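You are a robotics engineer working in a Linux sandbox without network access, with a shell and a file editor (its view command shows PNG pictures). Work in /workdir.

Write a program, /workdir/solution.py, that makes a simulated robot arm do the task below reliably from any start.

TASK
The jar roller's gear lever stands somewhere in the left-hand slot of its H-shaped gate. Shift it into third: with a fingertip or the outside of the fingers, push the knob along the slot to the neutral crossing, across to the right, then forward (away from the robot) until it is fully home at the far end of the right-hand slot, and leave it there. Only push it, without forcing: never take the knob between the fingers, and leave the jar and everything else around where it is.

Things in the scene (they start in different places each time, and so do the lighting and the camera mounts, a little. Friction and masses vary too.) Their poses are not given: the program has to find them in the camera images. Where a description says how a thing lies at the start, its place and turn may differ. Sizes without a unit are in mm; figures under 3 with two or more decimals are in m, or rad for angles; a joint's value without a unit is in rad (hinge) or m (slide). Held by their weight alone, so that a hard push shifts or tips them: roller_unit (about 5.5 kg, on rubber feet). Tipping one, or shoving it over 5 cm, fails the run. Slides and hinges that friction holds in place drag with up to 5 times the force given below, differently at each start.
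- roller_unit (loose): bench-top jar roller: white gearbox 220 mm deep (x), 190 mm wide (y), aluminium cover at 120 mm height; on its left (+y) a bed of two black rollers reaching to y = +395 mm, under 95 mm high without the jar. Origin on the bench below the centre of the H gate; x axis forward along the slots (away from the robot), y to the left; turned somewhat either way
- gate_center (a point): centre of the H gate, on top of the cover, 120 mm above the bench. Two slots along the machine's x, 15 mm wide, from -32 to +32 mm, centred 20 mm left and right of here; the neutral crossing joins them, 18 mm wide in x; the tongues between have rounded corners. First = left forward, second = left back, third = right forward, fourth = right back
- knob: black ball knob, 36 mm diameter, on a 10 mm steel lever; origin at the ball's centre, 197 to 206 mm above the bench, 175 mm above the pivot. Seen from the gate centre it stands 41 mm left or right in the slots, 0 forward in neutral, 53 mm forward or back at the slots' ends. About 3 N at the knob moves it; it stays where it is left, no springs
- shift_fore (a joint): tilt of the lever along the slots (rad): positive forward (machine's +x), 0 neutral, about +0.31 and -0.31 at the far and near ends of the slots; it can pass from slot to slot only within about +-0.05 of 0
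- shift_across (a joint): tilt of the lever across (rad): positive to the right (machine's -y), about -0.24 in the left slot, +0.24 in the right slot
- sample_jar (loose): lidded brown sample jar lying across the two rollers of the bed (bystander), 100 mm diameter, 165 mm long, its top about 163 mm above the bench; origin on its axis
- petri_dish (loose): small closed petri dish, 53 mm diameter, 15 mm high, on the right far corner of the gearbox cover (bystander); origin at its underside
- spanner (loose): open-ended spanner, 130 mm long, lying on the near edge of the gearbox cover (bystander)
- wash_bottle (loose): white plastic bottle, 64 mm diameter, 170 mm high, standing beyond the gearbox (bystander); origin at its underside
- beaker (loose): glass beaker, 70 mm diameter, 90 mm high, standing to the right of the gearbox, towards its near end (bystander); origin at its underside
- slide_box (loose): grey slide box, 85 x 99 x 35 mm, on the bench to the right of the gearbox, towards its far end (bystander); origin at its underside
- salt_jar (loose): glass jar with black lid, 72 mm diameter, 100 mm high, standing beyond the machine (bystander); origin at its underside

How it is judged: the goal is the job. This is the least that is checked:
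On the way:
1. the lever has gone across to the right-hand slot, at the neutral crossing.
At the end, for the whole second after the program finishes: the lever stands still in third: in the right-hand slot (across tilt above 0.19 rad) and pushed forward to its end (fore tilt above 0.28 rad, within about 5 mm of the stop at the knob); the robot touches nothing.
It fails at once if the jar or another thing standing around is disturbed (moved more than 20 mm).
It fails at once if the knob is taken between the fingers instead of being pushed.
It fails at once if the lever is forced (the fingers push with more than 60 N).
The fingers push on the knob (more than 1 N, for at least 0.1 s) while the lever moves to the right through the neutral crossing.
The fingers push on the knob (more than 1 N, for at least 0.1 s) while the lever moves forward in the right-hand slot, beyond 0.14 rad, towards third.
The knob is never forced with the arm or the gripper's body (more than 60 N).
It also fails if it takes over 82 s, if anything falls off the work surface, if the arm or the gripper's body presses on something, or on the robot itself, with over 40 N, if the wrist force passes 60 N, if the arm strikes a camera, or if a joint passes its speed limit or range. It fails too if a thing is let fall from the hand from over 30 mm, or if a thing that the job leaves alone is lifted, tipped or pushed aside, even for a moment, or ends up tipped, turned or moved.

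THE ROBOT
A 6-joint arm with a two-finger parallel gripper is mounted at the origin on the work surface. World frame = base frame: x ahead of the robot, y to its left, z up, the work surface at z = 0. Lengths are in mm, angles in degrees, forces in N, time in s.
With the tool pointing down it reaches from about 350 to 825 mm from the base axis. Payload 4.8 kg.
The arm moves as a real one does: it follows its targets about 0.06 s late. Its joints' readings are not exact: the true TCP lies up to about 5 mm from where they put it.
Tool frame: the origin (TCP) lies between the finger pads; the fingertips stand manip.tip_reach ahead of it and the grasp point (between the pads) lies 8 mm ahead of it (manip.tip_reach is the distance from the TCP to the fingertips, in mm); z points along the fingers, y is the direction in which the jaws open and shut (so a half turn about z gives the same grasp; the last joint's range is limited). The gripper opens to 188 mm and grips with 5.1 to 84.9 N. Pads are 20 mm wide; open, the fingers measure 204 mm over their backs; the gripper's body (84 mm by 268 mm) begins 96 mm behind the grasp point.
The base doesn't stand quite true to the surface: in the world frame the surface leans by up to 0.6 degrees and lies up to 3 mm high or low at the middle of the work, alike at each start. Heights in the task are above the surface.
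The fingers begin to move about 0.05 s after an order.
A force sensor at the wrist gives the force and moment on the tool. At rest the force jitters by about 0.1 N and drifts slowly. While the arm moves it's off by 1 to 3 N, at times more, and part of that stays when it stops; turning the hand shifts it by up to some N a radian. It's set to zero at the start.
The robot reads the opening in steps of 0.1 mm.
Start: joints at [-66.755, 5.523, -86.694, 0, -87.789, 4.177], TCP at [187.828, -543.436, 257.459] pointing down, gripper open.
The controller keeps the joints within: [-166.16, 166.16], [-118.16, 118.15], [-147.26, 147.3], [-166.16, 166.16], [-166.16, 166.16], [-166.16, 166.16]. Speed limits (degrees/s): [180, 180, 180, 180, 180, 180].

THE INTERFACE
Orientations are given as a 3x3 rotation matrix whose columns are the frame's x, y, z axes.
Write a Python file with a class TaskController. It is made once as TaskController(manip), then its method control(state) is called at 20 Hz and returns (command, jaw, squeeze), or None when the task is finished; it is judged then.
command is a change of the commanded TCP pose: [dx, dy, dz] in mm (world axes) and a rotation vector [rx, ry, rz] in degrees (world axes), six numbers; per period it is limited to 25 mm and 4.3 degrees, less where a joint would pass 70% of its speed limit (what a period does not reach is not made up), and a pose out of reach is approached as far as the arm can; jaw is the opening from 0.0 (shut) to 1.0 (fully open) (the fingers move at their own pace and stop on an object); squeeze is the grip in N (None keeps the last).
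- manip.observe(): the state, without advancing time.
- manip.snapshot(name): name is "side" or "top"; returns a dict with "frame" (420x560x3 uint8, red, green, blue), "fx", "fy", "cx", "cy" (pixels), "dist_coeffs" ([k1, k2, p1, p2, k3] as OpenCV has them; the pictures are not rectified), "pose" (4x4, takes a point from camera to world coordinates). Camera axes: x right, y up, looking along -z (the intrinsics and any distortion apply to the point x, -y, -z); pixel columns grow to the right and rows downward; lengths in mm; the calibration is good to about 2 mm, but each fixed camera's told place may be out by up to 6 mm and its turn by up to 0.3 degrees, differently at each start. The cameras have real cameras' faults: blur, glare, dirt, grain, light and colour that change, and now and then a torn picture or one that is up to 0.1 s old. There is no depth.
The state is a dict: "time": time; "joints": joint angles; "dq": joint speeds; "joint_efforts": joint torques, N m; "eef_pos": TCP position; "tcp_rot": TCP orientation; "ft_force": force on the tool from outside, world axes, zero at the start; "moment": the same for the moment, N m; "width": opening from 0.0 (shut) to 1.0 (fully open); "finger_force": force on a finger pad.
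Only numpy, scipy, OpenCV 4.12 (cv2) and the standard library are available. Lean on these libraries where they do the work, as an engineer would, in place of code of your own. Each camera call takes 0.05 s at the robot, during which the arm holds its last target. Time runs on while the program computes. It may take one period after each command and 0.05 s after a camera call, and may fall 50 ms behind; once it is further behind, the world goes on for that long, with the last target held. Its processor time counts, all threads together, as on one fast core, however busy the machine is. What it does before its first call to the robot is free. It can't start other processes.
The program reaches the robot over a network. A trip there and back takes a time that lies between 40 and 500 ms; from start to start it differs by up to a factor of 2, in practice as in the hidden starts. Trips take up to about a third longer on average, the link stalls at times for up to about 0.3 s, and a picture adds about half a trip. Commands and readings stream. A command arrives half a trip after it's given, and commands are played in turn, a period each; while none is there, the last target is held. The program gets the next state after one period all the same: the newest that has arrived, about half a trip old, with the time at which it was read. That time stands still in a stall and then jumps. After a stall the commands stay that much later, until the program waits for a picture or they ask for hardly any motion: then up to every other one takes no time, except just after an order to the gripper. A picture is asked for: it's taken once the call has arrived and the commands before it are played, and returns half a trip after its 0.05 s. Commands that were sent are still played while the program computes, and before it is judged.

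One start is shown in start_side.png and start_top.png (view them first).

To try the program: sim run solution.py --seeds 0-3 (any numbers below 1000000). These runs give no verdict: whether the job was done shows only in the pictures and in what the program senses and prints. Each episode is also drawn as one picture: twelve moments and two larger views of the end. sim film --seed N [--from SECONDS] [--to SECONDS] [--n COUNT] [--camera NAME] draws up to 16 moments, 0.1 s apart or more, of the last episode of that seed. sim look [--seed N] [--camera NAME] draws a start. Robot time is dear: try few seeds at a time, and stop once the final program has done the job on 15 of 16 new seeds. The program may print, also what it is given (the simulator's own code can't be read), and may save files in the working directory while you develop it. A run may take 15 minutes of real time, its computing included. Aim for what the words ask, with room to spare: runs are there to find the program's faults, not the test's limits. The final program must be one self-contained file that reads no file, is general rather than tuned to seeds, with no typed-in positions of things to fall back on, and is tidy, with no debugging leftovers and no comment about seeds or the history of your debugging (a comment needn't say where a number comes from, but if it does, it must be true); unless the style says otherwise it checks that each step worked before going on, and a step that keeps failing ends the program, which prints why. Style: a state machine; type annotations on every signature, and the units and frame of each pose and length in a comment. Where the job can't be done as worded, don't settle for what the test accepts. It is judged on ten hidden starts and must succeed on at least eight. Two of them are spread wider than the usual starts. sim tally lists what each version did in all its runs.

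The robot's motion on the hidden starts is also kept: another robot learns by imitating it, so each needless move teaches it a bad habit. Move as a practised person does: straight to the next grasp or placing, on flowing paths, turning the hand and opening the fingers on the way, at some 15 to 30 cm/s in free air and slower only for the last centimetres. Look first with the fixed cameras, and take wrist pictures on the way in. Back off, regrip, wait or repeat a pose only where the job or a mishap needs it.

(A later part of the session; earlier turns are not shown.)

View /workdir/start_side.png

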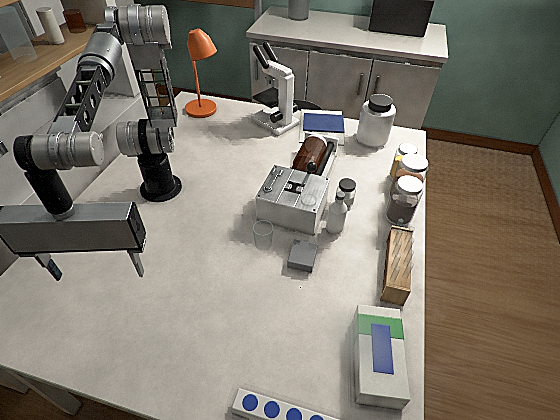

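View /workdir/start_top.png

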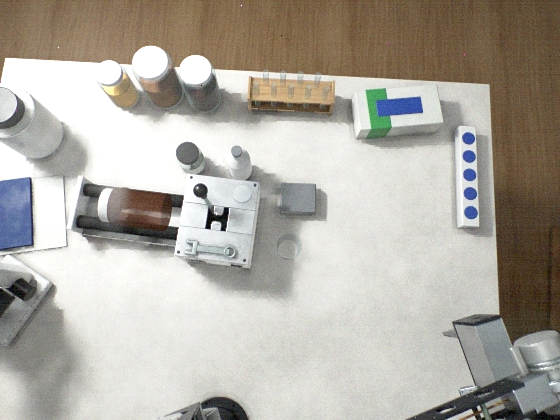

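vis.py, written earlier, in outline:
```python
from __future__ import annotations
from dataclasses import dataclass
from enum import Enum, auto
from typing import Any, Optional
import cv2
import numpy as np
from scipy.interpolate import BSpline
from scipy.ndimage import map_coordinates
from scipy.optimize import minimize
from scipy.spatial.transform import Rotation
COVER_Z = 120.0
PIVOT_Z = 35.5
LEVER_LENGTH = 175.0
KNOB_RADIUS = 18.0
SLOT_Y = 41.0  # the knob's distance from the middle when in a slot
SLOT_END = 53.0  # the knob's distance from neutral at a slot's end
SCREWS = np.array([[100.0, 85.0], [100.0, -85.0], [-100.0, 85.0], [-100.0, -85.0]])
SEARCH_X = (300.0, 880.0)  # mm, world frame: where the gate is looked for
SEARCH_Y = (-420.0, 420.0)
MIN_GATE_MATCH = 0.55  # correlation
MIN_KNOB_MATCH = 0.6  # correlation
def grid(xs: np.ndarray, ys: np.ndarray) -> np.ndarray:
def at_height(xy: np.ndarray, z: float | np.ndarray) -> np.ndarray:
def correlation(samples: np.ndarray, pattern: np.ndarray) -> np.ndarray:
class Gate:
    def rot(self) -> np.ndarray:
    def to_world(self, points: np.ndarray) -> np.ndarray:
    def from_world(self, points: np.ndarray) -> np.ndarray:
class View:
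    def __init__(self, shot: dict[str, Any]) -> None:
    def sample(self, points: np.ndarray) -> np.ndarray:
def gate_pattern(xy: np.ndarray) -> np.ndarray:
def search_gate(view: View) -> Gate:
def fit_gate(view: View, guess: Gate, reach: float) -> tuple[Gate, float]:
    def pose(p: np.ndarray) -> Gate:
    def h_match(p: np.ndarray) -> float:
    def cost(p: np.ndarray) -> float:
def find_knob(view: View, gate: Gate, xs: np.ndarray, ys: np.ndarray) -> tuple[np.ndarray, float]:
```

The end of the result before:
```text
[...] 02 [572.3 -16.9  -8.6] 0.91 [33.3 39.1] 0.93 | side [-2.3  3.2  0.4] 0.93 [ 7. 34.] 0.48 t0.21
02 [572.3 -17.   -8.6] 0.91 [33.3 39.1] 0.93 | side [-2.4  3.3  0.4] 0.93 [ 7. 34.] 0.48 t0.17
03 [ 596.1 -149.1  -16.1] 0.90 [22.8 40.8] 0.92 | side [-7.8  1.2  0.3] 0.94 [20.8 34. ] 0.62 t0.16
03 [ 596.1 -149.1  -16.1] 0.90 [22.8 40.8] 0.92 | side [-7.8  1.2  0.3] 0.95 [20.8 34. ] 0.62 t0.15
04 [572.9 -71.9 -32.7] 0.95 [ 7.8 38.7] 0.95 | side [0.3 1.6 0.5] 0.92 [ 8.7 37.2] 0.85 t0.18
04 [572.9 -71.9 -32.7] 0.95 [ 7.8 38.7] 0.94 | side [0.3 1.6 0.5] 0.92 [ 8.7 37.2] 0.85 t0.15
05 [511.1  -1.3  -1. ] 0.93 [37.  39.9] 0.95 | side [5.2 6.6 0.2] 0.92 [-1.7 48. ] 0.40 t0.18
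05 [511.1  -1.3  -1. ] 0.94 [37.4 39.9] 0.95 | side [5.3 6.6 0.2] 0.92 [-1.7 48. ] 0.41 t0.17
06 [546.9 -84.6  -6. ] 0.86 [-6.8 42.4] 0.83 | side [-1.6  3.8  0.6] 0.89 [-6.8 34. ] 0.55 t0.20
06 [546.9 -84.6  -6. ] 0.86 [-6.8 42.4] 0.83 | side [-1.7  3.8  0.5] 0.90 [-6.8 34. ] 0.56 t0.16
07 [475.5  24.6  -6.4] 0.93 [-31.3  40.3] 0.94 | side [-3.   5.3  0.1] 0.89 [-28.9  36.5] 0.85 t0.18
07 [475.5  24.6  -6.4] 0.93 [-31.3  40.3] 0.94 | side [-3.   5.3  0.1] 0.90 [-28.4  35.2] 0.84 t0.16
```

```bash
cd /workdir; (cat vis.py; cat <<'E'

import pickle
class TaskController:
    def __init__(s,m):
        s.m=m; s.log=[]; s.shots=[]
        v=View(m.snapshot('top'));w=View(m.snapshot('side'))
        g,_=fit_gate(v,search_gate(v),3);s.k,_=find_knob(v,g,np.arange(-58,59,2.5),np.arange(-48,49,2.5));g2,_=fit_gate(w,g,21)
        s.g=Gate((g.x+g2.x)/2,(g.y+g2.y)/2,g.yaw);print(s.g,s.k)
        st=m.observe();s.p=st['eef_pos'].copy();s.R=Rotation.from_matrix(st['tcp_rot']);s.st=st
        s.gen=s.run()
    def go(s,q,v,R=None,guard=None,smooth=False):
        q=s.g.to_world(np.array(q,float));d=q-s.p;n=int(np.ceil(np.linalg.norm(d)/v/.05));p0=s.p.copy()
        rv=np.zeros(3) if R is None else (R*s.R.inv()).as_rotvec(degrees=True)
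        u=np.arange(n+1)/n
        if smooth:u=u*u*(3-2*u)
        f0=s.st['ft_force'].copy();f=[]
        for du in np.diff(u):
            if guard and np.linalg.norm(s.st['ft_force']-f0)>guard: print('guard');break
            s.p=s.p+d*du; yield np.r_[d*du,rv*du]
        if R is not None:s.R=R
    def wait(s,n):
        for i in range(n): yield np.zeros(6)
    def snap(s): s.shots.append((s.m.snapshot('side'),s.m.snapshot('top'),s.m.observe()))
    def run(s):
        x,y=s.k;z=205
        R=Rotation.from_matrix(s.g.rot@np.array([[0,-1,0],[-1,0,0],[0,0,-1.]]))
        yield from s.go([x+48,y,275],180,R,smooth=True)
        yield from s.go([x+48,y,z],100,smooth=True)
        yield from s.wait(4); s.snap()
        yield from s.go([26,y,z],35,guard=20)
        yield from s.wait(6); s.snap()
        yield from s.go([40,y,z],60);yield from s.go([40,y+48,z],80);yield from s.go([-5,y+48,z],80)
        yield from s.go([-5,-39+28,z],40,guard=20)
        yield from s.wait(6); s.snap()
        yield from s.go([-5,5,z],60);yield from s.go([-46,5,z],80);yield from s.go([-46,-41,z],80)
        yield from s.go([15,-41,z],40,guard=20)
        yield from s.go([40,-41,z],6,guard=6)
        yield from s.wait(4)
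        yield from s.go([0,-41,z+10],60)
        yield from s.go([-10,-41,z+60],100);s.snap()
    def control(s,st):
        s.st=st
        try:c=next(s.gen)
        except StopIteration:
            pickle.dump((s.log,s.shots,(s.g.x,s.g.y,s.g.yaw),s.k),open('exp.pkl','wb'));return None
        s.log.append((st,s.p.copy()));return c,0.,None
E
) > exp.py; sim run exp.py --seeds 0
cat > pl.py <<'E'
import pickle,numpy as np,cv2
from vis import *
np.set_printoptions(precision=1,suppress=True,linewidth=200)
log,shots,g,k=pickle.load(open('exp.pkl','rb'));g=Gate(*g)
for i,(st,p) in enumerate(log):
    if i>75 or i%5==0:print(i,'%.2f'%st['time'],g.from_world(p),g.from_world(st['eef_pos']),st['ft_force']@g.rot,'%.2f %.1f'%(st['width'],st['finger_force']))
cv2.imwrite('z.png',cv2.vconcat([cv2.hconcat([cv2.resize(s[c]['frame'][y:y+160,x:x+160,::-1],(480,480),interpolation=cv2.INTER_CUBIC) for s in shots]) for c,x,y in((0,220,80),(1,160,110))]))
E
python3 pl.py
```

View /workdir/z.png

```text
seed 0: ran (21.07 s, 0.06 s of it while the program computed)
  peaks (forces smoothed over 0.04 s; joint_speed as a share of its limit): {'wrist_N': 12.83, 'joint_speed': 0.24}
  printed:
    Gate(x=np.float64(592.2314673070039), y=np.float64(-148.50955431412615), yaw=np.float64(-0.2818619461431868)) [22.8 40.8]
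    guard
seed 0 drawn, picture: /workdir/pics/film_9_0.png
1 run
0 0.48 [-275.1 -490.6  254.4] [-275.4 -491.   254.4] [ 0.1 -0.1 -0.2] 1.00 0.0
5 0.73 [-268.4 -480.2  254.8] [-275.4 -491.   254.4] [-0.1 -0.1 -0.1] 0.95 0.0
10 0.98 [-253.  -456.6  255.7] [-272.  -483.3  258.3] [-0.4 -0.6 -0.6] 0.64 0.0
15 1.23 [-230.5 -422.1  257.1] [-255.1 -456.8  259.3] [-0.2 -0.2 -0.3] 0.32 0.0
20 1.48 [-202.4 -378.9  258.8] [-232.  -421.5  260.7] [0.2 0.  0.2] 0.02 0.0
25 1.73 [-170.1 -329.3  260.7] [-203.4 -377.8  262.5] [ 0.7  0.4 -0.1] 0.00 0.0
30 1.98 [-135.  -275.4  262.8] [-172.1 -329.7  264.5] [ 0.7 -0.7 -0. ] 0.00 0.0
35 2.23 [ -98.6 -219.5  264.9] [-139.3 -274.5  265.7] [ 0.3 -0.3  0. ] 0.00 0.0
40 2.48 [ -62.4 -163.8  267.1] [-103.7 -218.6  268.7] [ 0.6  0.  -0.2] 0.00 0.0
45 2.73 [ -27.7 -110.6  269.1] [ -66.3 -161.3  270.9] [ 1.7  0.5 -1. ] 0.00 0.0
50 2.98 [  3.9 -62.  271. ] [ -31.8 -108.1  273.1] [ 1.9 -0.8  0.3] 0.00 0.0
55 3.23 [ 31.  -20.4 272.6] [ -1.3 -59.7 274.9] [ 2.1 -1.   0.2] 0.00 0.0
60 3.48 [ 52.1  12.1 273.9] [ 26.6 -15.1 276.6] [ 2.   0.3 -0.3] 0.00 0.0
65 3.73 [ 65.9  33.3 274.7] [ 47.3  16.  277.8] [ 1.5 -0.2  0.1] 0.00 0.0
70 3.98 [ 70.8  40.8 275. ] [ 62.5  34.7 277.9] [ 2.1 -0.2  0.2] 0.00 0.0
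75 4.23 [ 70.8  40.8 254.6] [ 67.3  40.1 277.8] [ 2.2 -0.5  0.1] 0.00 0.0
76 4.28 [ 70.8  40.8 247.4] [ 67.4  40.  277.7] [ 2.1 -0.5  0.2] 0.00 0.0
77 4.33 [ 70.8  40.8 240. ] [ 68.   40.  276.8] [ 1.7 -0.5  2.6] 0.00 0.0
78 4.38 [ 70.8  40.8 232.6] [ 68.7  39.9 272. ] [ 1.9 -0.3  1.4] 0.00 0.0
79 4.43 [ 70.8  40.8 225.4] [ 68.5  40.  263.8] [ 1.8 -0.2 -0.1] 0.00 0.0
80 4.48 [ 70.8  40.8 218.9] [ 68.4  39.9 256.7] [ 2.2 -0.1  0.3] 0.00 0.0
81 4.53 [ 70.8  40.8 213.3] [ 68.1  39.9 248.8] [ 2.5  0.2 -0.4] 0.00 0.0
82 4.58 [ 70.8  40.8 208.9] [ 67.9  39.9 241.1] [ 2.5 -0.3 -0.4] 0.00 0.0
83 4.62 [ 70.8  40.8 206. ] [ 67.7  39.8 235. ] [ 2.7 -0.8 -0.2] 0.00 0.0
84 4.67 [ 70.8  40.8 205. ] [ 67.6  39.9 228.1] [ 2.4 -0.8 -0.5] 0.00 0.0
85 4.72 [ 70.8  40.8 205. ] [ 67.5  39.8 223.1] [ 2.  -0.6 -0.3] 0.00 0.0
86 4.78 [ 70.8  40.8 205. ] [ 67.5  39.8 216.7] [ 2.1 -0.9 -0.3] 0.00 0.0
87 4.83 [ 70.8  40.8 205. ] [ 67.4  39.8 212.2] [ 2.2 -0.3 -1.2] 0.00 0.0
88 4.88 [ 70.8  40.8 205. ] [ 67.3  39.8 209. ] [ 2.3 -0.6 -0.9] 0.00 0.0
89 4.93 [ 69.1  40.8 205. ] [ 67.4  39.8 208.2] [ 2.2 -0.1 -0.6] 0.00 0.0
90 5.47 [ 67.4  40.8 205. ] [ 67.6  39.8 208.3] [ 2.1 -0.5  0. ] 0.00 0.0
91 5.53 [ 65.6  40.8 205. ] [ 67.6  39.8 208. ] [ 2.3 -0.5  0.1] 0.00 0.0
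92 5.57 [ 63.9  40.8 205. ] [ 67.6  39.8 207.9] [ 2.2 -0.6 -0. ] 0.00 0.0
93 5.61 [ 62.2  40.8 205. ] [ 67.6  39.8 207.8] [ 2.9 -0.2  1.3] 0.00 0.0
94 5.67 [ 60.5  40.8 205. ] [ 65.6  39.5 205.1] [ 3.2 -0.1 -0.3] 0.00 0.0
95 5.72 [ 58.7  40.8 205. ] [ 63.6  39.2 203.6] [ 2.5 -0.6 -1.3] 0.00 0.0
96 5.77 [ 57.   40.8 205. ] [ 61.9  39.  203.7] [ 2.6 -0.7 -0.4] 0.00 0.0
97 5.82 [ 55.3  40.8 205. ] [ 60.4  39.1 204.6] [ 2.6 -0.3  0.2] 0.00 0.0
98 5.88 [ 53.6  40.8 205. ] [ 58.5  39.3 205.5] [ 2.6 -0.6  0.3] 0.00 0.0
99 5.92 [ 51.8  40.8 205. ] [ 57.   39.3 206.1] [ 2.7 -0.5  0.2] 0.00 0.0
100 5.97 [ 50.1  40.8 205. ] [ 55.   39.5 206.7] [ 2.6 -0.5  0.3] 0.00 0.0
101 6.03 [ 48.4  40.8 205. ] [ 53.3  39.5 207.1] [ 2.4 -0.2  0.3] 0.00 0.0
102 6.08 [ 46.7  40.8 205. ] [ 51.6  39.6 207.4] [ 2.3 -0.2  0.1] 0.00 0.0
103 6.12 [ 45.   40.8 205. ] [ 50.1  39.6 207.6] [ 2.3 -0.3 -0.1] 0.00 0.0
104 6.17 [ 43.2  40.8 205. ] [ 48.1  39.7 207.8] [ 2.3 -0.5  0.4] 0.00 0.0
105 6.22 [ 41.5  40.8 205. ] [ 46.7  39.7 207.9] [ 2.5 -0.9  0.1] 0.00 0.0
106 6.28 [ 39.8  40.8 205. ] [ 44.7  39.7 208. ] [ 2.5 -0.4  0.2] 0.00 0.4
107 6.32 [ 38.1  40.8 205. ] [ 43.8  39.8 208.2] [ 4.4 -0.6  0.1] 0.00 1.0
108 6.38 [ 36.3  40.8 205. ] [ 42.5  39.8 208.5] [ 6.6 -0.2 -0.2] 0.00 1.9
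109 6.42 [ 34.6  40.8 205. ] [ 41.3  39.9 208.7] [ 7.8 -0.4 -0.3] 0.00 2.8
110 6.47 [ 32.9  40.8 205. ] [ 39.9  39.9 209. ] [8.3 0.1 0.9] 0.00 3.1
111 6.53 [ 31.2  40.8 205. ] [ 38.3  40.  209.2] [ 8.5 -0.3  1.2] 0.00 3.1
112 6.57 [ 29.4  40.8 205. ] [ 37.   40.  209.5] [ 8.5 -0.2  1.6] 0.00 3.2
113 6.62 [ 27.7  40.8 205. ] [ 35.2  40.1 209.7] [8.5 0.3 2.5] 0.00 3.2
114 6.67 [ 26.   40.8 205. ] [ 33.8  40.1 209.9] [9.1 0.4 2.8] 0.00 3.3
115 6.72 [ 26.   40.8 205. ] [ 32.   40.2 210.2] [9.1 0.5 3.6] 0.00 3.3
116 6.77 [ 26.   40.8 205. ] [ 30.6  40.2 210.4] [8.8 0.3 3.7] 0.00 3.3
117 6.82 [ 26.   40.8 205. ] [ 29.   40.3 210.6] [9.  0.6 4.1] 0.00 3.4
118 6.87 [ 26.   40.8 205. ] [ 27.3  40.3 210.8] [8.8 0.8 4.9] 0.00 3.4
119 6.92 [ 26.   40.8 205. ] [ 25.9  40.4 211. ] [6.9 0.5 4.3] 0.00 3.2
120 6.97 [ 26.   40.8 205. ] [ 25.6  40.4 211. ] [8.5 0.8 4.7] 0.00 3.3
121 7.02 [ 28.8  40.8 205. ] [ 25.6  40.4 211. ] [8.5 0.7 4.8] 0.00 3.3
122 7.57 [ 31.6  40.8 205. ] [ 25.6  40.4 211. ] [8.6 0.7 4.8] 0.00 3.3
123 7.61 [ 34.4  40.8 205. ] [ 25.6  40.4 211. ] [8.6 0.8 4.8] 0.00 3.3
124 7.66 [ 37.2  40.8 205. ] [ 25.6  40.4 211. ] [8.6 0.9 4.7] 0.00 3.3
125 7.72 [ 40.   40.8 205. ] [ 25.6  40.4 211. ] [7.3 0.4 3. ] 0.00 3.1
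126 7.76 [ 40.   44.8 205. ] [ 27.   40.4 210.9] [ 6.2 -0.5  2.8] 0.00 2.1
127 7.82 [ 40.   48.8 205. ] [ 28.8  40.5 210.4] [ 3.4 -0.3  2. ] 0.00 0.6
128 7.86 [ 40.   52.8 205. ] [ 29.9  40.7 209.4] [ 2.3 -0.8  0.5] 0.00 0.0
129 7.92 [ 40.   56.8 205. ] [ 31.9  41.4 208.1] [ 1.6  0.3 -0.2] 0.00 0.0
130 7.97 [ 40.   60.8 205. ] [ 34.8  41.9 207.6] [ 2.3 -0.7 -0.3] 0.00 0.0
131 8.02 [ 40.   64.8 205. ] [ 35.8  42.2 207.6] [ 2.  -0.8 -0.2] 0.00 0.0
132 8.07 [ 40.   68.8 205. ] [ 36.4  42.9 207.8] [ 2.5 -4.5  0.3] 0.00 0.0
133 8.11 [ 40.   72.8 205. ] [ 36.6  47.  207.8] [ 2.2 -0.4  0.2] 0.00 0.0
134 8.17 [ 40.   76.8 205. ] [ 36.6  53.8 207.9] [ 1.8 -0.9  0.2] 0.00 0.0
135 8.22 [ 40.   80.8 205. ] [ 36.5  59.5 208. ] [ 1.9 -0.3  0.3] 0.00 0.0
136 8.27 [ 40.   84.8 205. ] [ 36.5  65.  208. ] [ 2.4 -0.2 -0.1] 0.00 0.0
137 8.32 [ 40.   88.8 205. ] [ 36.3  70.4 208. ] [ 2.3 -0.6  0.1] 0.00 0.0
138 8.37 [ 36.2  88.8 205. ] [ 36.2  75.7 208. ] [ 2.2 -0.6 -0.1] 0.00 0.0
139 8.41 [ 32.5  88.8 205. ] [ 36.2  79.2 208. ] [2.1 0.1 0.2] 0.00 0.0
140 8.46 [ 28.7  88.8 205. ] [ 36.3  82.5 208. ] [ 2.1 -0.6  0.2] 0.00 0.0
141 8.52 [ 25.   88.8 205. ] [ 36.4  86.7 208. ] [ 1.9 -0.3  0. ] 0.00 0.0
142 8.56 [ 21.2  88.8 205. ] [ 35.8  89.6 207.8] [1.6 1.6 0.7] 0.00 0.0
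143 8.62 [ 17.5  88.8 205. ] [ 32.7  89.7 207.1] [ 3.  -1.3 -0.7] 0.00 0.0
144 8.65 [ 13.7  88.8 205. ] [ 30.   89.1 206.9] [ 2.4 -1.2 -0.7] 0.00 0.0
145 8.72 [ 10.   88.8 205. ] [ 25.1  88.3 207. ] [ 2.7 -0.7  0.4] 0.00 0.0
146 8.77 [  6.2  88.8 205. ] [ 21.3  88.1 207.2] [ 3.  -0.2 -0.2] 0.00 0.0
147 8.82 [  2.5  88.8 205. ] [ 17.4  88.  207.4] [ 2.3 -0.3 -0.5] 0.00 0.0
148 8.87 [ -1.3  88.8 205. ] [ 13.5  87.9 207.6] [ 2.2 -0.5 -0.4] 0.00 0.0
149 8.92 [ -5.   88.8 205. ] [  9.7  87.9 207.8] [ 2.2 -0.5  0.3] 0.00 0.0
150 8.97 [ -5.   86.8 205. ] [  5.8  87.9 207.9] [ 2.3 -1.1  0.5] 0.00 0.0
151 9.02 [ -5.   84.8 205. ] [  2.   87.9 208. ] [ 2.3 -0.5  0.3] 0.00 0.0
152 9.06 [ -5.   82.8 205. ] [ -1.1  87.9 208.1] [ 2.1 -0.7  0.1] 0.00 0.0
153 9.11 [ -5.   80.8 205. ] [ -4.9  88.  208.1] [ 2.1 -0.7  0. ] 0.00 0.0
154 9.17 [ -5.   78.8 205. ] [ -9.8  87.9 208.6] [2.  0.7 0.4] 0.00 0.0
155 9.22 [ -5.   76.8 205. ] [-11.2  86.9 208.5] [ 2.1 -0.3 -0.1] 0.00 0.0
156 9.26 [ -5.   74.8 205. ] [-10.2  85.9 208.3] [ 2.3  0.  -0.3] 0.00 0.0
157 9.31 [ -5.   72.8 205. ] [ -9.2  84.3 208.1] [ 2.4 -0.4 -0.2] 0.00 0.0
158 9.37 [ -5.   70.8 205. ] [ -8.2  82.  208. ] [ 2.5 -0.1 -0.1] 0.00 0.0
159 9.42 [ -5.   68.8 205. ] [ -7.8  79.7 208. ] [ 2.4 -0.3  0.2] 0.00 0.0
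160 9.45 [ -5.   66.8 205. ] [ -7.8  78.2 208. ] [ 2.3 -0.2  0.2] 0.00 0.0
161 9.45 [ -5.   64.8 205. ] [ -7.8  78.2 208. ] [ 2.3 -0.2  0.2] 0.00 0.0
162 9.57 [ -5.   62.9 205. ] [ -7.8  72.7 208. ] [ 2.5 -0.4  0.2] 0.00 0.0
163 9.61 [ -5.   60.9 205. ] [ -7.7  70.9 208. ] [ 2.6 -0.5  0.5] 0.00 0.0
164 9.66 [ -5.   58.9 205. ] [ -7.6  69.2 208. ] [ 2.8 -0.7  0.2] 0.00 0.0
165 9.71 [ -5.   56.9 205. ] [ -7.7  67.5 208. ] [ 2.3 -0.4 -0.2] 0.00 0.0
166 9.76 [ -5.   54.9 205. ] [ -7.4  66.6 208. ] [ 2.8  2.7 -0.1] 0.00 2.4
167 9.82 [ -5.   52.9 205. ] [ -7.6  66.1 208. ] [2.  7.4 0.7] 0.00 3.3
168 9.86 [ -5.   50.9 205. ] [ -7.5  64.7 208.4] [1.3 6.6 2.2] 0.00 3.5
169 9.92 [ -5.   48.9 205. ] [ -7.3  62.7 209. ] [1.7 7.4 3.7] 0.00 3.8
170 9.97 [ -5.   46.9 205. ] [ -7.2  61.  209.4] [1.  7.4 4.7] 0.00 3.9
171 10.02 [ -5.   44.9 205. ] [ -7.1  59.2 209.9] [1. 8. 6.] 0.00 4.1
172 10.07 [ -5.   42.9 205. ] [ -6.9  57.4 210.4] [1.2 8.3 7.4] 0.00 4.3
173 10.12 [ -5.   40.9 205. ] [ -6.8  55.5 210.8] [1.4 8.5 8.6] 0.00 4.4
174 10.17 [ -5.   38.9 205. ] [ -6.6  53.7 211.2] [0.5 8.8 9.9] 0.00 4.5
175 10.22 [ -5.   36.9 205. ] [ -6.6  51.7 211.4] [0.4 8.1 8.3] 0.00 4.2
176 10.26 [ -5.   34.9 205. ] [ -6.7  49.9 211.2] [0.6 7.9 7.8] 0.00 4.1
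177 10.32 [ -5.   32.9 205. ] [ -6.7  47.5 211.2] [1.1 7.5 8.3] 0.00 4.1
178 10.36 [ -5.   30.9 205. ] [ -6.7  45.8 211.2] [1.2 7.4 8.4] 0.00 4.0
179 10.42 [ -5.   28.9 205. ] [ -6.8  43.4 211.1] [1.  7.6 8.8] 0.00 4.0
180 10.47 [ -5.   26.9 205. ] [ -6.8  41.3 211. ] [1.3 7.7 7.9] 0.00 3.8
181 10.52 [ -5.   24.9 205. ] [ -6.8  39.3 211. ] [1.2 7.1 7.6] 0.00 3.8
182 10.56 [ -5.   22.9 205. ] [ -6.9  37.6 210.9] [1.3 7.1 7.9] 0.00 3.7
183 10.61 [ -5.   20.9 205. ] [ -6.9  35.5 210.8] [1.4 6.7 8. ] 0.00 3.7
184 10.66 [ -5.   18.9 205. ] [ -6.9  33.4 210.8] [1.8 6.5 7.4] 0.00 3.6
185 10.72 [ -5.   16.9 205. ] [ -7.   31.  210.7] [1.4 6.5 7.6] 0.00 3.5
186 10.76 [ -5.   14.9 205. ] [ -7.   29.3 210.7] [1.1 6.2 7.6] 0.00 3.5
187 10.82 [ -5.  13. 205.] [ -7.   26.9 210.6] [1.3 6.1 7.1] 0.00 3.4
188 10.86 [ -5.  11. 205.] [ -7.1  25.2 210.6] [1.3 6.1 6.8] 0.00 3.3
189 10.92 [ -5.   9. 205.] [ -7.1  22.8 210.5] [1.7 6.1 6.5] 0.00 3.3
190 10.97 [ -5.   7. 205.] [ -7.1  20.8 210.5] [1.6 6.4 6.9] 0.00 3.3
191 11.02 [ -5.   5. 205.] [ -7.1  18.7 210.5] [1.4 5.8 6.6] 0.00 3.2
192 11.07 [ -5.   3. 205.] [ -7.1  16.7 210.5] [1.7 6.1 6.8] 0.00 3.2
193 11.12 [ -5.   1. 205.] [ -7.1  14.7 210.5] [1.2 5.5 6.6] 0.00 3.1
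194 11.16 [ -5.  -1. 205.] [ -7.2  13.  210.4] [1.  5.9 5.9] 0.00 3.1
195 11.22 [ -5.  -3. 205.] [ -7.2  10.6 210.3] [1.  5.9 5.9] 0.00 3.0
196 11.27 [ -5.  -5. 205.] [ -7.2   8.5 210.4] [1.3 5.6 6.8] 0.00 3.0
197 11.32 [ -5.  -7. 205.] [ -7.2   6.5 210.3] [1.3 5.2 6.5] 0.00 2.9
198 11.37 [ -5.  -9. 205.] [ -7.2   4.5 210.3] [1.3 5.3 6.4] 0.00 2.9
199 11.41 [ -5. -11. 205.] [ -7.2   2.8 210.3] [1.9 5.1 5.9] 0.00 2.9
200 11.47 [ -5. -11. 205.] [ -7.3   0.4 210.2] [1.5 5.2 5.5] 0.00 2.8
201 11.51 [ -5. -11. 205.] [ -7.3  -1.3 210.1] [1.7 5.3 5.4] 0.00 2.8
202 11.57 [ -5. -11. 205.] [ -7.3  -3.6 210. ] [1.6 5.3 5.4] 0.00 2.8
203 11.61 [ -5. -11. 205.] [ -7.4  -5.3 209.9] [1.6 5.  5.2] 0.00 2.7
204 11.67 [ -5. -11. 205.] [ -7.5  -7.6 209.8] [1.9 4.8 4.8] 0.00 2.7
205 11.71 [ -5. -11. 205.] [ -7.5  -9.  209.6] [2.  3.7 4.6] 0.00 2.6
206 11.76 [ -5.   -8.3 205. ] [ -7.5  -9.2 209.6] [2.1 4.9 4.7] 0.00 2.5
207 12.31 [ -5.   -5.7 205. ] [ -7.6  -9.4 209.6] [2.2 4.9 5.2] 0.00 2.6
208 12.37 [ -5.  -3. 205.] [ -7.6  -9.4 209.5] [2.4 4.9 5.1] 0.00 2.6
209 12.42 [ -5.   -0.3 205. ] [ -7.6  -9.4 209.5] [2.2 4.9 5. ] 0.00 2.6
210 12.46 [ -5.    2.3 205. ] [ -7.6  -9.4 209.5] [2.1 4.8 5. ] 0.00 2.6
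211 12.51 [ -5.   5. 205.] [ -7.7  -9.  209.4] [2.3 1.3 1.6] 0.00 0.6
212 12.56 [ -8.7   5.  205. ] [ -8.2  -8.3 208.6] [ 2.1 -0.3 -0.7] 0.00 0.0
213 12.61 [-12.5   5.  205. ] [ -8.5  -6.7 208.7] [ 1.9 -0.4  0.3] 0.00 0.0
214 12.67 [-16.2   5.  205. ] [ -8.5  -4.3 208.7] [ 2.2 -1.  -0.1] 0.00 0.0
215 12.71 [-19.9   5.  205. ] [ -8.6  -2.2 208.6] [ 2.3 -1.  -0.1] 0.00 0.0
216 12.77 [-23.6   5.  205. ] [ -9.6   0.9 208. ] [ 4.6 -0.2  0.7] 0.00 0.0
217 12.81 [-27.4   5.  205. ] [-13.3   2.5 206.9] [ 1.9 -0.1 -0.8] 0.00 0.0
218 12.87 [-31.1   5.  205. ] [-17.8   4.2 206.8] [ 2.   1.7 -0.2] 0.00 0.0
219 12.92 [-34.8   5.  205. ] [-21.4   3.9 207.1] [ 2.5 -1.1 -0. ] 0.00 0.0
220 12.97 [-38.5   5.  205. ] [-25.1   3.8 207.4] [ 2.6 -0.9  0.2] 0.00 0.0
221 13.02 [-42.3   5.  205. ] [-28.7   4.  207.6] [ 3.  -0.6 -0. ] 0.00 0.0
222 13.07 [-46.   5. 205.] [-32.    4.  207.7] [ 2.8 -0.   0. ] 0.00 0.0
223 13.12 [-46.    1.2 205. ] [-35.6   4.1 207.8] [ 2.1 -0.2  0.2] 0.00 0.0
224 13.17 [-46.   -2.7 205. ] [-39.3   4.1 208. ] [ 2.3 -0.4  0.4] 0.00 0.0
225 13.21 [-46.   -6.5 205. ] [-42.4   4.1 208. ] [ 2.7 -0.5  0.2] 0.00 0.0
226 13.26 [-46.  -10.3 205. ] [-46.1   4.1 208.1] [ 2.4 -0.3  0. ] 0.00 0.0
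227 13.32 [-46.  -14.2 205. ] [-50.9   3.9 208.5] [2.  2.  0.5] 0.00 0.0
228 13.37 [-46. -18. 205.] [-51.7   1.1 208.5] [2.2 0.4 0.1] 0.00 0.0
229 13.42 [-46.  -21.8 205. ] [-50.5  -2.6 208.2] [2.4 0.1 0.1] 0.00 0.0
230 13.47 [-46.  -25.7 205. ] [-49.5  -6.3 208.1] [2.  0.2 0.3] 0.00 0.0
231 13.52 [-46.  -29.5 205. ] [-48.9 -10.5 208.1] [2.  0.2 0.2] 0.00 0.0
232 13.56 [-46.  -33.3 205. ] [-48.8 -13.9 208. ] [ 2.3 -0.3 -0.1] 0.00 0.0
233 13.61 [-46.  -37.2 205. ] [-48.8 -18.1 208. ] [ 2.2 -0.2 -0.1] 0.00 0.0
234 13.67 [-46. -41. 205.] [-48.8 -23.  208. ] [ 2.4 -0.2  0. ] 0.00 0.0
235 13.71 [-44. -41. 205.] [-48.8 -26.4 208. ] [ 2.1 -0.4  0. ] 0.00 0.0
236 13.77 [-42.1 -41.  205. ] [-48.8 -31.1 208. ] [ 2.1 -0.4  0.6] 0.00 0.0
237 13.80 [-40.1 -41.  205. ] [-48.9 -33.8 208. ] [ 2.1 -0.9  0.4] 0.00 0.0
238 13.86 [-38.1 -41.  205. ] [-49.  -38.4 208. ] [ 1.9 -0.4  0.1] 0.00 0.0
239 13.91 [-36.2 -41.  205. ] [-49.1 -42.2 208. ] [ 2.2 -0.7  0.2] 0.00 0.0
240 13.97 [-34.2 -41.  205. ] [-49.6 -45.9 208.1] [ 1.6 -0.8  0.8] 0.00 0.0
241 14.01 [-32.2 -41.  205. ] [-48.7 -47.1 208.1] [ 2.3 -4.7 -0.2] 0.00 0.0
242 14.07 [-30.3 -41.  205. ] [-45.6 -44.6 208.3] [2.1 1.  0.3] 0.00 0.0
243 14.12 [-28.3 -41.  205. ] [-43.1 -42.9 208.4] [2.3 0.6 0.3] 0.00 0.0
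244 14.17 [-26.3 -41.  205. ] [-40.6 -41.4 208.4] [2.  2.8 0.3] 0.00 0.0
245 14.22 [-24.4 -41.  205. ] [-38.2 -42.5 208.3] [ 2.4 -0.8  0.1] 0.00 0.0
246 14.26 [-22.4 -41.  205. ] [-36.4 -43.2 208.3] [ 2.3 -0.8 -0.2] 0.00 0.0
247 14.31 [-20.4 -41.  205. ] [-34.1 -43.7 208.2] [ 2.  -0.2  0.2] 0.00 0.0
248 14.36 [-18.5 -41.  205. ] [-31.9 -43.8 208.1] [ 2.2 -0.7 -0. ] 0.00 0.0
249 14.41 [-16.5 -41.  205. ] [-29.6 -43.6 208.1] [ 2.5 -0.5  0.1] 0.00 0.0
250 14.46 [-14.5 -41.  205. ] [-27.4 -43.6 208. ] [ 2.2 -0.6 -0. ] 0.00 0.0
251 14.52 [-12.5 -41.  205. ] [-24.8 -43.5 208. ] [ 2.1 -0.1  0.2] 0.00 0.0
252 14.57 [-10.6 -41.  205. ] [-22.8 -43.2 208. ] [ 2.5 -0.9  0.4] 0.00 0.5
253 14.62 [ -8.6 -41.  205. ] [-21.9 -43.3 208. ] [-0.4 -1.3  1.4] 0.00 1.2
254 14.67 [ -6.6 -41.  205. ] [-20.4 -43.3 208.1] [-2.3 -0.7  2.7] 0.00 2.3
255 14.71 [ -4.7 -41.  205. ] [-19.2 -43.3 208.1] [-4.1 -0.9  3.6] 0.00 3.1
256 14.77 [ -2.7 -41.  205. ] [-17.  -43.3 208.2] [-3.7 -0.7  4.1] 0.00 3.1
257 14.81 [ -0.7 -41.  205. ] [-15.3 -43.3 208.2] [-3.6 -0.4  4.1] 0.00 3.1
258 14.87 [  1.2 -41.  205. ] [-13.  -43.3 208.3] [-3.9 -1.2  3.4] 0.00 3.0
259 14.91 [  3.2 -41.  205. ] [-11.3 -43.3 208.3] [-3.9 -1.1  3.5] 0.00 3.0
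260 14.97 [  5.2 -41.  205. ] [ -9.  -43.3 208.3] [-3.8 -0.9  3.9] 0.00 3.0
261 15.01 [  7.1 -41.  205. ] [ -7.4 -43.3 208.2] [-3.9 -1.2  3.6] 0.00 3.1
262 15.07 [  9.1 -41.  205. ] [ -5.4 -43.4 208.2] [-5.1 -0.7  4.3] 0.00 3.7
263 15.12 [ 11.1 -41.  205. ] [ -3.9 -43.4 208.1] [-6.  -0.8  4.5] 0.00 4.2
264 15.17 [ 13. -41. 205.] [ -2.2 -43.6 208. ] [-6.8 -1.1  4.2] 0.00 4.3
265 15.21 [ 15. -41. 205.] [ -0.7 -43.9 207.9] [-6.  -1.2  3.6] 0.00 4.1
266 15.27 [ 15.3 -41.  205. ] [  1.7 -44.3 207.6] [-5.4 -2.4  3. ] 0.00 4.0
267 15.32 [ 15.6 -41.  205. ] [  3.5 -44.3 207.5] [-5.8 -3.1  2.2] 0.00 3.9
268 15.37 [ 15.9 -41.  205. ] [  5.6 -44.3 207.3] [-4.9 -3.6  1.6] 0.00 3.6
269 15.42 [ 16.2 -41.  205. ] [  7.6 -44.3 207.1] [-4.9 -3.8  1.5] 0.00 3.5
270 15.47 [ 16.5 -41.  205. ] [  9.2 -44.2 207. ] [-3.5 -3.4  1.2] 0.00 3.2
271 15.51 [ 16.8 -41.  205. ] [  9.6 -44.2 206.9] [-4.4 -3.6  0.9] 0.00 3.3
272 15.57 [ 17.1 -41.  205. ] [ 10.  -44.2 206.9] [-4.3 -3.6  0.7] 0.00 3.3
273 15.62 [ 17.4 -41.  205. ] [ 10.3 -44.2 206.9] [-3.9 -3.5  0.8] 0.00 3.2
274 15.67 [ 17.7 -41.  205. ] [ 10.4 -44.1 206.9] [-4.2 -3.5  0.5] 0.00 3.3
275 15.71 [ 18. -41. 205.] [ 10.6 -44.1 206.8] [-4.2 -3.3  0.8] 0.00 3.3
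276 15.77 [ 18.3 -41.  205. ] [ 11.  -44.1 206.8] [-4.2 -3.5  0.6] 0.00 3.3
277 15.82 [ 18.6 -41.  205. ] [ 11.2 -44.1 206.8] [-4.4 -3.5  0.5] 0.00 3.3
278 15.87 [ 18.9 -41.  205. ] [ 11.5 -44.1 206.7] [-4.4 -3.3  0.4] 0.00 3.3
279 15.92 [ 19.2 -41.  205. ] [ 11.8 -44.1 206.7] [-4.4 -3.4  0.2] 0.00 3.3
280 15.97 [ 19.5 -41.  205. ] [ 12.1 -44.1 206.7] [-4.4 -3.3  0.2] 0.00 3.3
281 16.02 [ 19.8 -41.  205. ] [ 12.3 -44.1 206.6] [-4.6 -3.4  0.2] 0.00 3.3
282 16.07 [ 20.1 -41.  205. ] [ 12.6 -44.1 206.6] [-4.4 -3.5  0. ] 0.00 3.3
283 16.11 [ 20.4 -41.  205. ] [ 12.8 -44.1 206.6] [-4.6 -3.4  0. ] 0.00 3.3
284 16.17 [ 20.7 -41.  205. ] [ 13.1 -44.  206.5] [-4.6 -3.5  0. ] 0.00 3.3
285 16.21 [ 21. -41. 205.] [ 13.4 -44.  206.5] [-4.6 -3.5 -0.2] 0.00 3.4
286 16.26 [ 21.2 -41.  205. ] [ 13.6 -44.  206.5] [-4.5 -3.4 -0.1] 0.00 3.4
287 16.32 [ 21.5 -41.  205. ] [ 14.  -44.  206.4] [-4.8 -3.4 -0.2] 0.00 3.4
288 16.37 [ 21.8 -41.  205. ] [ 14.2 -44.  206.4] [-4.6 -3.6 -0.2] 0.00 3.4
289 16.40 [ 22.1 -41.  205. ] [ 14.4 -44.  206.4] [-4.9 -3.7 -0.3] 0.00 3.4
290 16.40 [ 22.4 -41.  205. ] [ 14.4 -44.  206.4] [-4.9 -3.7 -0.3] 0.00 3.4
291 16.52 [ 22.7 -41.  205. ] [ 15.  -44.  206.3] [-4.8 -3.3 -0.4] 0.00 3.4
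292 16.57 [ 23. -41. 205.] [ 15.3 -44.  206.3] [-4.4 -3.3 -0.5] 0.00 3.4
293 16.62 [ 23.3 -41.  205. ] [ 15.4 -44.  206.3] [-4.8 -3.6 -0.7] 0.00 3.4
294 16.66 [ 23.6 -41.  205. ] [ 15.6 -44.  206.2] [-4.7 -3.5 -0.7] 0.00 3.4
295 16.72 [ 23.9 -41.  205. ] [ 16.  -43.9 206.2] [-4.9 -3.2 -0.8] 0.00 3.4
296 16.76 [ 24.2 -41.  205. ] [ 16.2 -43.9 206.1] [-4.8 -3.3 -0.9] 0.00 3.4
297 16.81 [ 24.5 -41.  205. ] [ 16.4 -43.9 206.1] [-4.9 -3.3 -1. ] 0.00 3.4
298 16.85 [ 24.8 -41.  205. ] [ 16.6 -43.9 206.1] [-4.8 -3.4 -0.9] 0.00 3.4
299 16.90 [ 25.1 -41.  205. ] [ 16.9 -43.9 206. ] [-4.6 -3.4 -1. ] 0.00 3.4
300 16.97 [ 25.4 -41.  205. ] [ 17.2 -43.9 206. ] [-4.8 -3.8 -1.3] 0.00 3.4
301 17.01 [ 25.7 -41.  205. ] [ 17.5 -43.9 206. ] [-4.6 -3.7 -1.2] 0.00 3.4
302 17.06 [ 26. -41. 205.] [ 17.7 -43.9 205.9] [-4.7 -3.5 -1.2] 0.00 3.4
303 17.11 [ 26.3 -41.  205. ] [ 18.  -43.9 205.9] [-4.8 -3.5 -1.1] 0.00 3.5
304 17.16 [ 26.6 -41.  205. ] [ 18.3 -43.9 205.8] [-5.  -3.5 -1.3] 0.00 3.4
305 17.22 [ 26.9 -41.  205. ] [ 18.6 -43.9 205.8] [-4.8 -3.6 -1.7] 0.00 3.5
306 17.26 [ 27.2 -41.  205. ] [ 18.8 -43.8 205.8] [-4.9 -3.6 -1.6] 0.00 3.5
307 17.32 [ 27.5 -41.  205. ] [ 19.1 -43.8 205.7] [-4.8 -3.6 -1.9] 0.00 3.5
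308 17.37 [ 27.8 -41.  205. ] [ 19.4 -43.8 205.7] [-4.9 -3.6 -2. ] 0.00 3.5
309 17.41 [ 28.1 -41.  205. ] [ 19.6 -43.8 205.6] [-4.8 -3.6 -2.2] 0.00 3.5
310 17.47 [ 28.4 -41.  205. ] [ 19.9 -43.8 205.6] [-4.8 -3.8 -2.2] 0.00 3.5
311 17.52 [ 28.7 -41.  205. ] [ 20.2 -43.8 205.5] [-5.  -3.6 -2.3] 0.00 3.5
312 17.57 [ 29. -41. 205.] [ 20.5 -43.8 205.5] [-5.2 -3.5 -2.8] 0.00 3.5
313 17.62 [ 29.3 -41.  205. ] [ 20.7 -43.8 205.5] [-5.  -3.6 -2.6] 0.00 3.5
314 17.66 [ 29.6 -41.  205. ] [ 21.  -43.8 205.4] [-5.2 -3.6 -2.6] 0.00 3.5
315 17.71 [ 29.9 -41.  205. ] [ 21.2 -43.7 205.4] [-5.4 -3.8 -2.7] 0.00 3.5
316 17.76 [ 30.2 -41.  205. ] [ 21.5 -43.7 205.3] [-5.3 -3.6 -2.7] 0.00 3.5
317 17.82 [ 30.5 -41.  205. ] [ 21.8 -43.7 205.3] [-5.3 -3.7 -2.8] 0.00 3.5
318 17.87 [ 30.8 -41.  205. ] [ 22.1 -43.7 205.2] [-5.2 -3.5 -2.9] 0.00 3.6
319 17.92 [ 30.8 -41.  205. ] [ 22.3 -43.7 205.2] [-5.3 -3.4 -3. ] 0.00 3.6
320 17.96 [ 30.8 -41.  205. ] [ 22.6 -43.7 205.2] [-5.3 -3.5 -3. ] 0.00 3.6
321 18.02 [ 30.8 -41.  205. ] [ 22.8 -43.7 205.1] [-5.7 -3.5 -3.2] 0.00 3.7
322 18.06 [ 30.8 -41.  205. ] [ 23.  -43.7 205.1] [-5.5 -3.5 -3.1] 0.00 3.8
323 18.11 [ 28.  -41.  205.9] [ 23.2 -43.7 205. ] [-5.9 -3.4 -2.9] 0.00 3.9
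324 18.17 [ 25.2 -41.  206.8] [ 23.3 -43.7 205. ] [-5.9 -3.3 -2.8] 0.00 4.0
325 18.21 [ 22.4 -41.  207.7] [ 23.4 -43.7 205. ] [-6.2 -3.5 -2.9] 0.00 4.0
326 18.26 [ 19.6 -41.  208.6] [ 23.4 -43.7 205. ] [-5.9 -3.5 -2.8] 0.00 4.0
327 18.32 [ 16.8 -41.  209.5] [ 23.3 -43.7 205. ] [-5.4 -3.5 -2.9] 0.00 4.0
328 18.36 [ 14.  -41.  210.5] [ 22.7 -43.6 205.3] [-1.3 -2.6 -3.9] 0.00 1.9
329 18.41 [ 11.2 -41.  211.4] [ 21.3 -42.9 206.8] [ 0.6 -0.2 -1.3] 0.00 0.7
330 18.46 [  8.4 -41.  212.3] [ 20.2 -42.5 209.1] [ 2.3 -0.5  0.4] 0.00 0.0
331 18.52 [  5.6 -41.  213.2] [ 18.7 -42.2 211.3] [ 2.4 -0.4  0.3] 0.00 0.0
332 18.57 [  2.8 -41.  214.1] [ 16.9 -42.1 212.5] [ 2.4 -0.1  0.3] 0.00 0.0
333 18.62 [ -0. -41. 215.] [ 14.1 -42.1 213.6] [ 2.  -0.   0.1] 0.00 0.0
334 18.66 [ -0.9 -41.  219.5] [ 11.3 -42.2 214.5] [ 2.8 -0.3 -0.3] 0.00 0.0
335 18.72 [ -1.8 -41.  224.1] [  7.2 -42.3 215.6] [ 2.4 -0.3  0.1] 0.00 0.0
336 18.77 [ -2.7 -41.  228.6] [  3.7 -42.4 216.6] [ 2.3 -0.7  0.3] 0.00 0.0
337 18.82 [ -3.6 -41.  233.2] [  0.5 -42.2 217.6] [2.1 0.4 0.1] 0.00 0.0
338 18.87 [ -4.5 -41.  237.7] [ -3.2 -42.  219.4] [ 1.9  0.2 -1.7] 0.00 0.0
339 18.91 [ -5.5 -41.  242.3] [ -6.1 -42.  222.1] [ 2.4 -0.5  0.7] 0.00 0.0
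340 18.97 [ -6.4 -41.  246.8] [ -9.1 -41.9 225.7] [ 1.5 -0.2 -1.6] 0.00 0.0
341 19.02 [ -7.3 -41.  251.4] [ -9.6 -41.9 230. ] [ 2.4 -0.8 -0.9] 0.00 0.0
342 19.07 [ -8.2 -41.  255.9] [ -9.8 -41.9 235.2] [ 1.8 -0.7 -0.2] 0.00 0.0
343 19.12 [ -9.1 -41.  260.5] [-10.1 -41.9 240.4] [ 2.  -0.6  0.5] 0.00 0.0
344 19.16 [-10. -41. 265.] [-10.4 -41.9 244.5] [ 1.8 -0.6  0.3] 0.00 0.0
```

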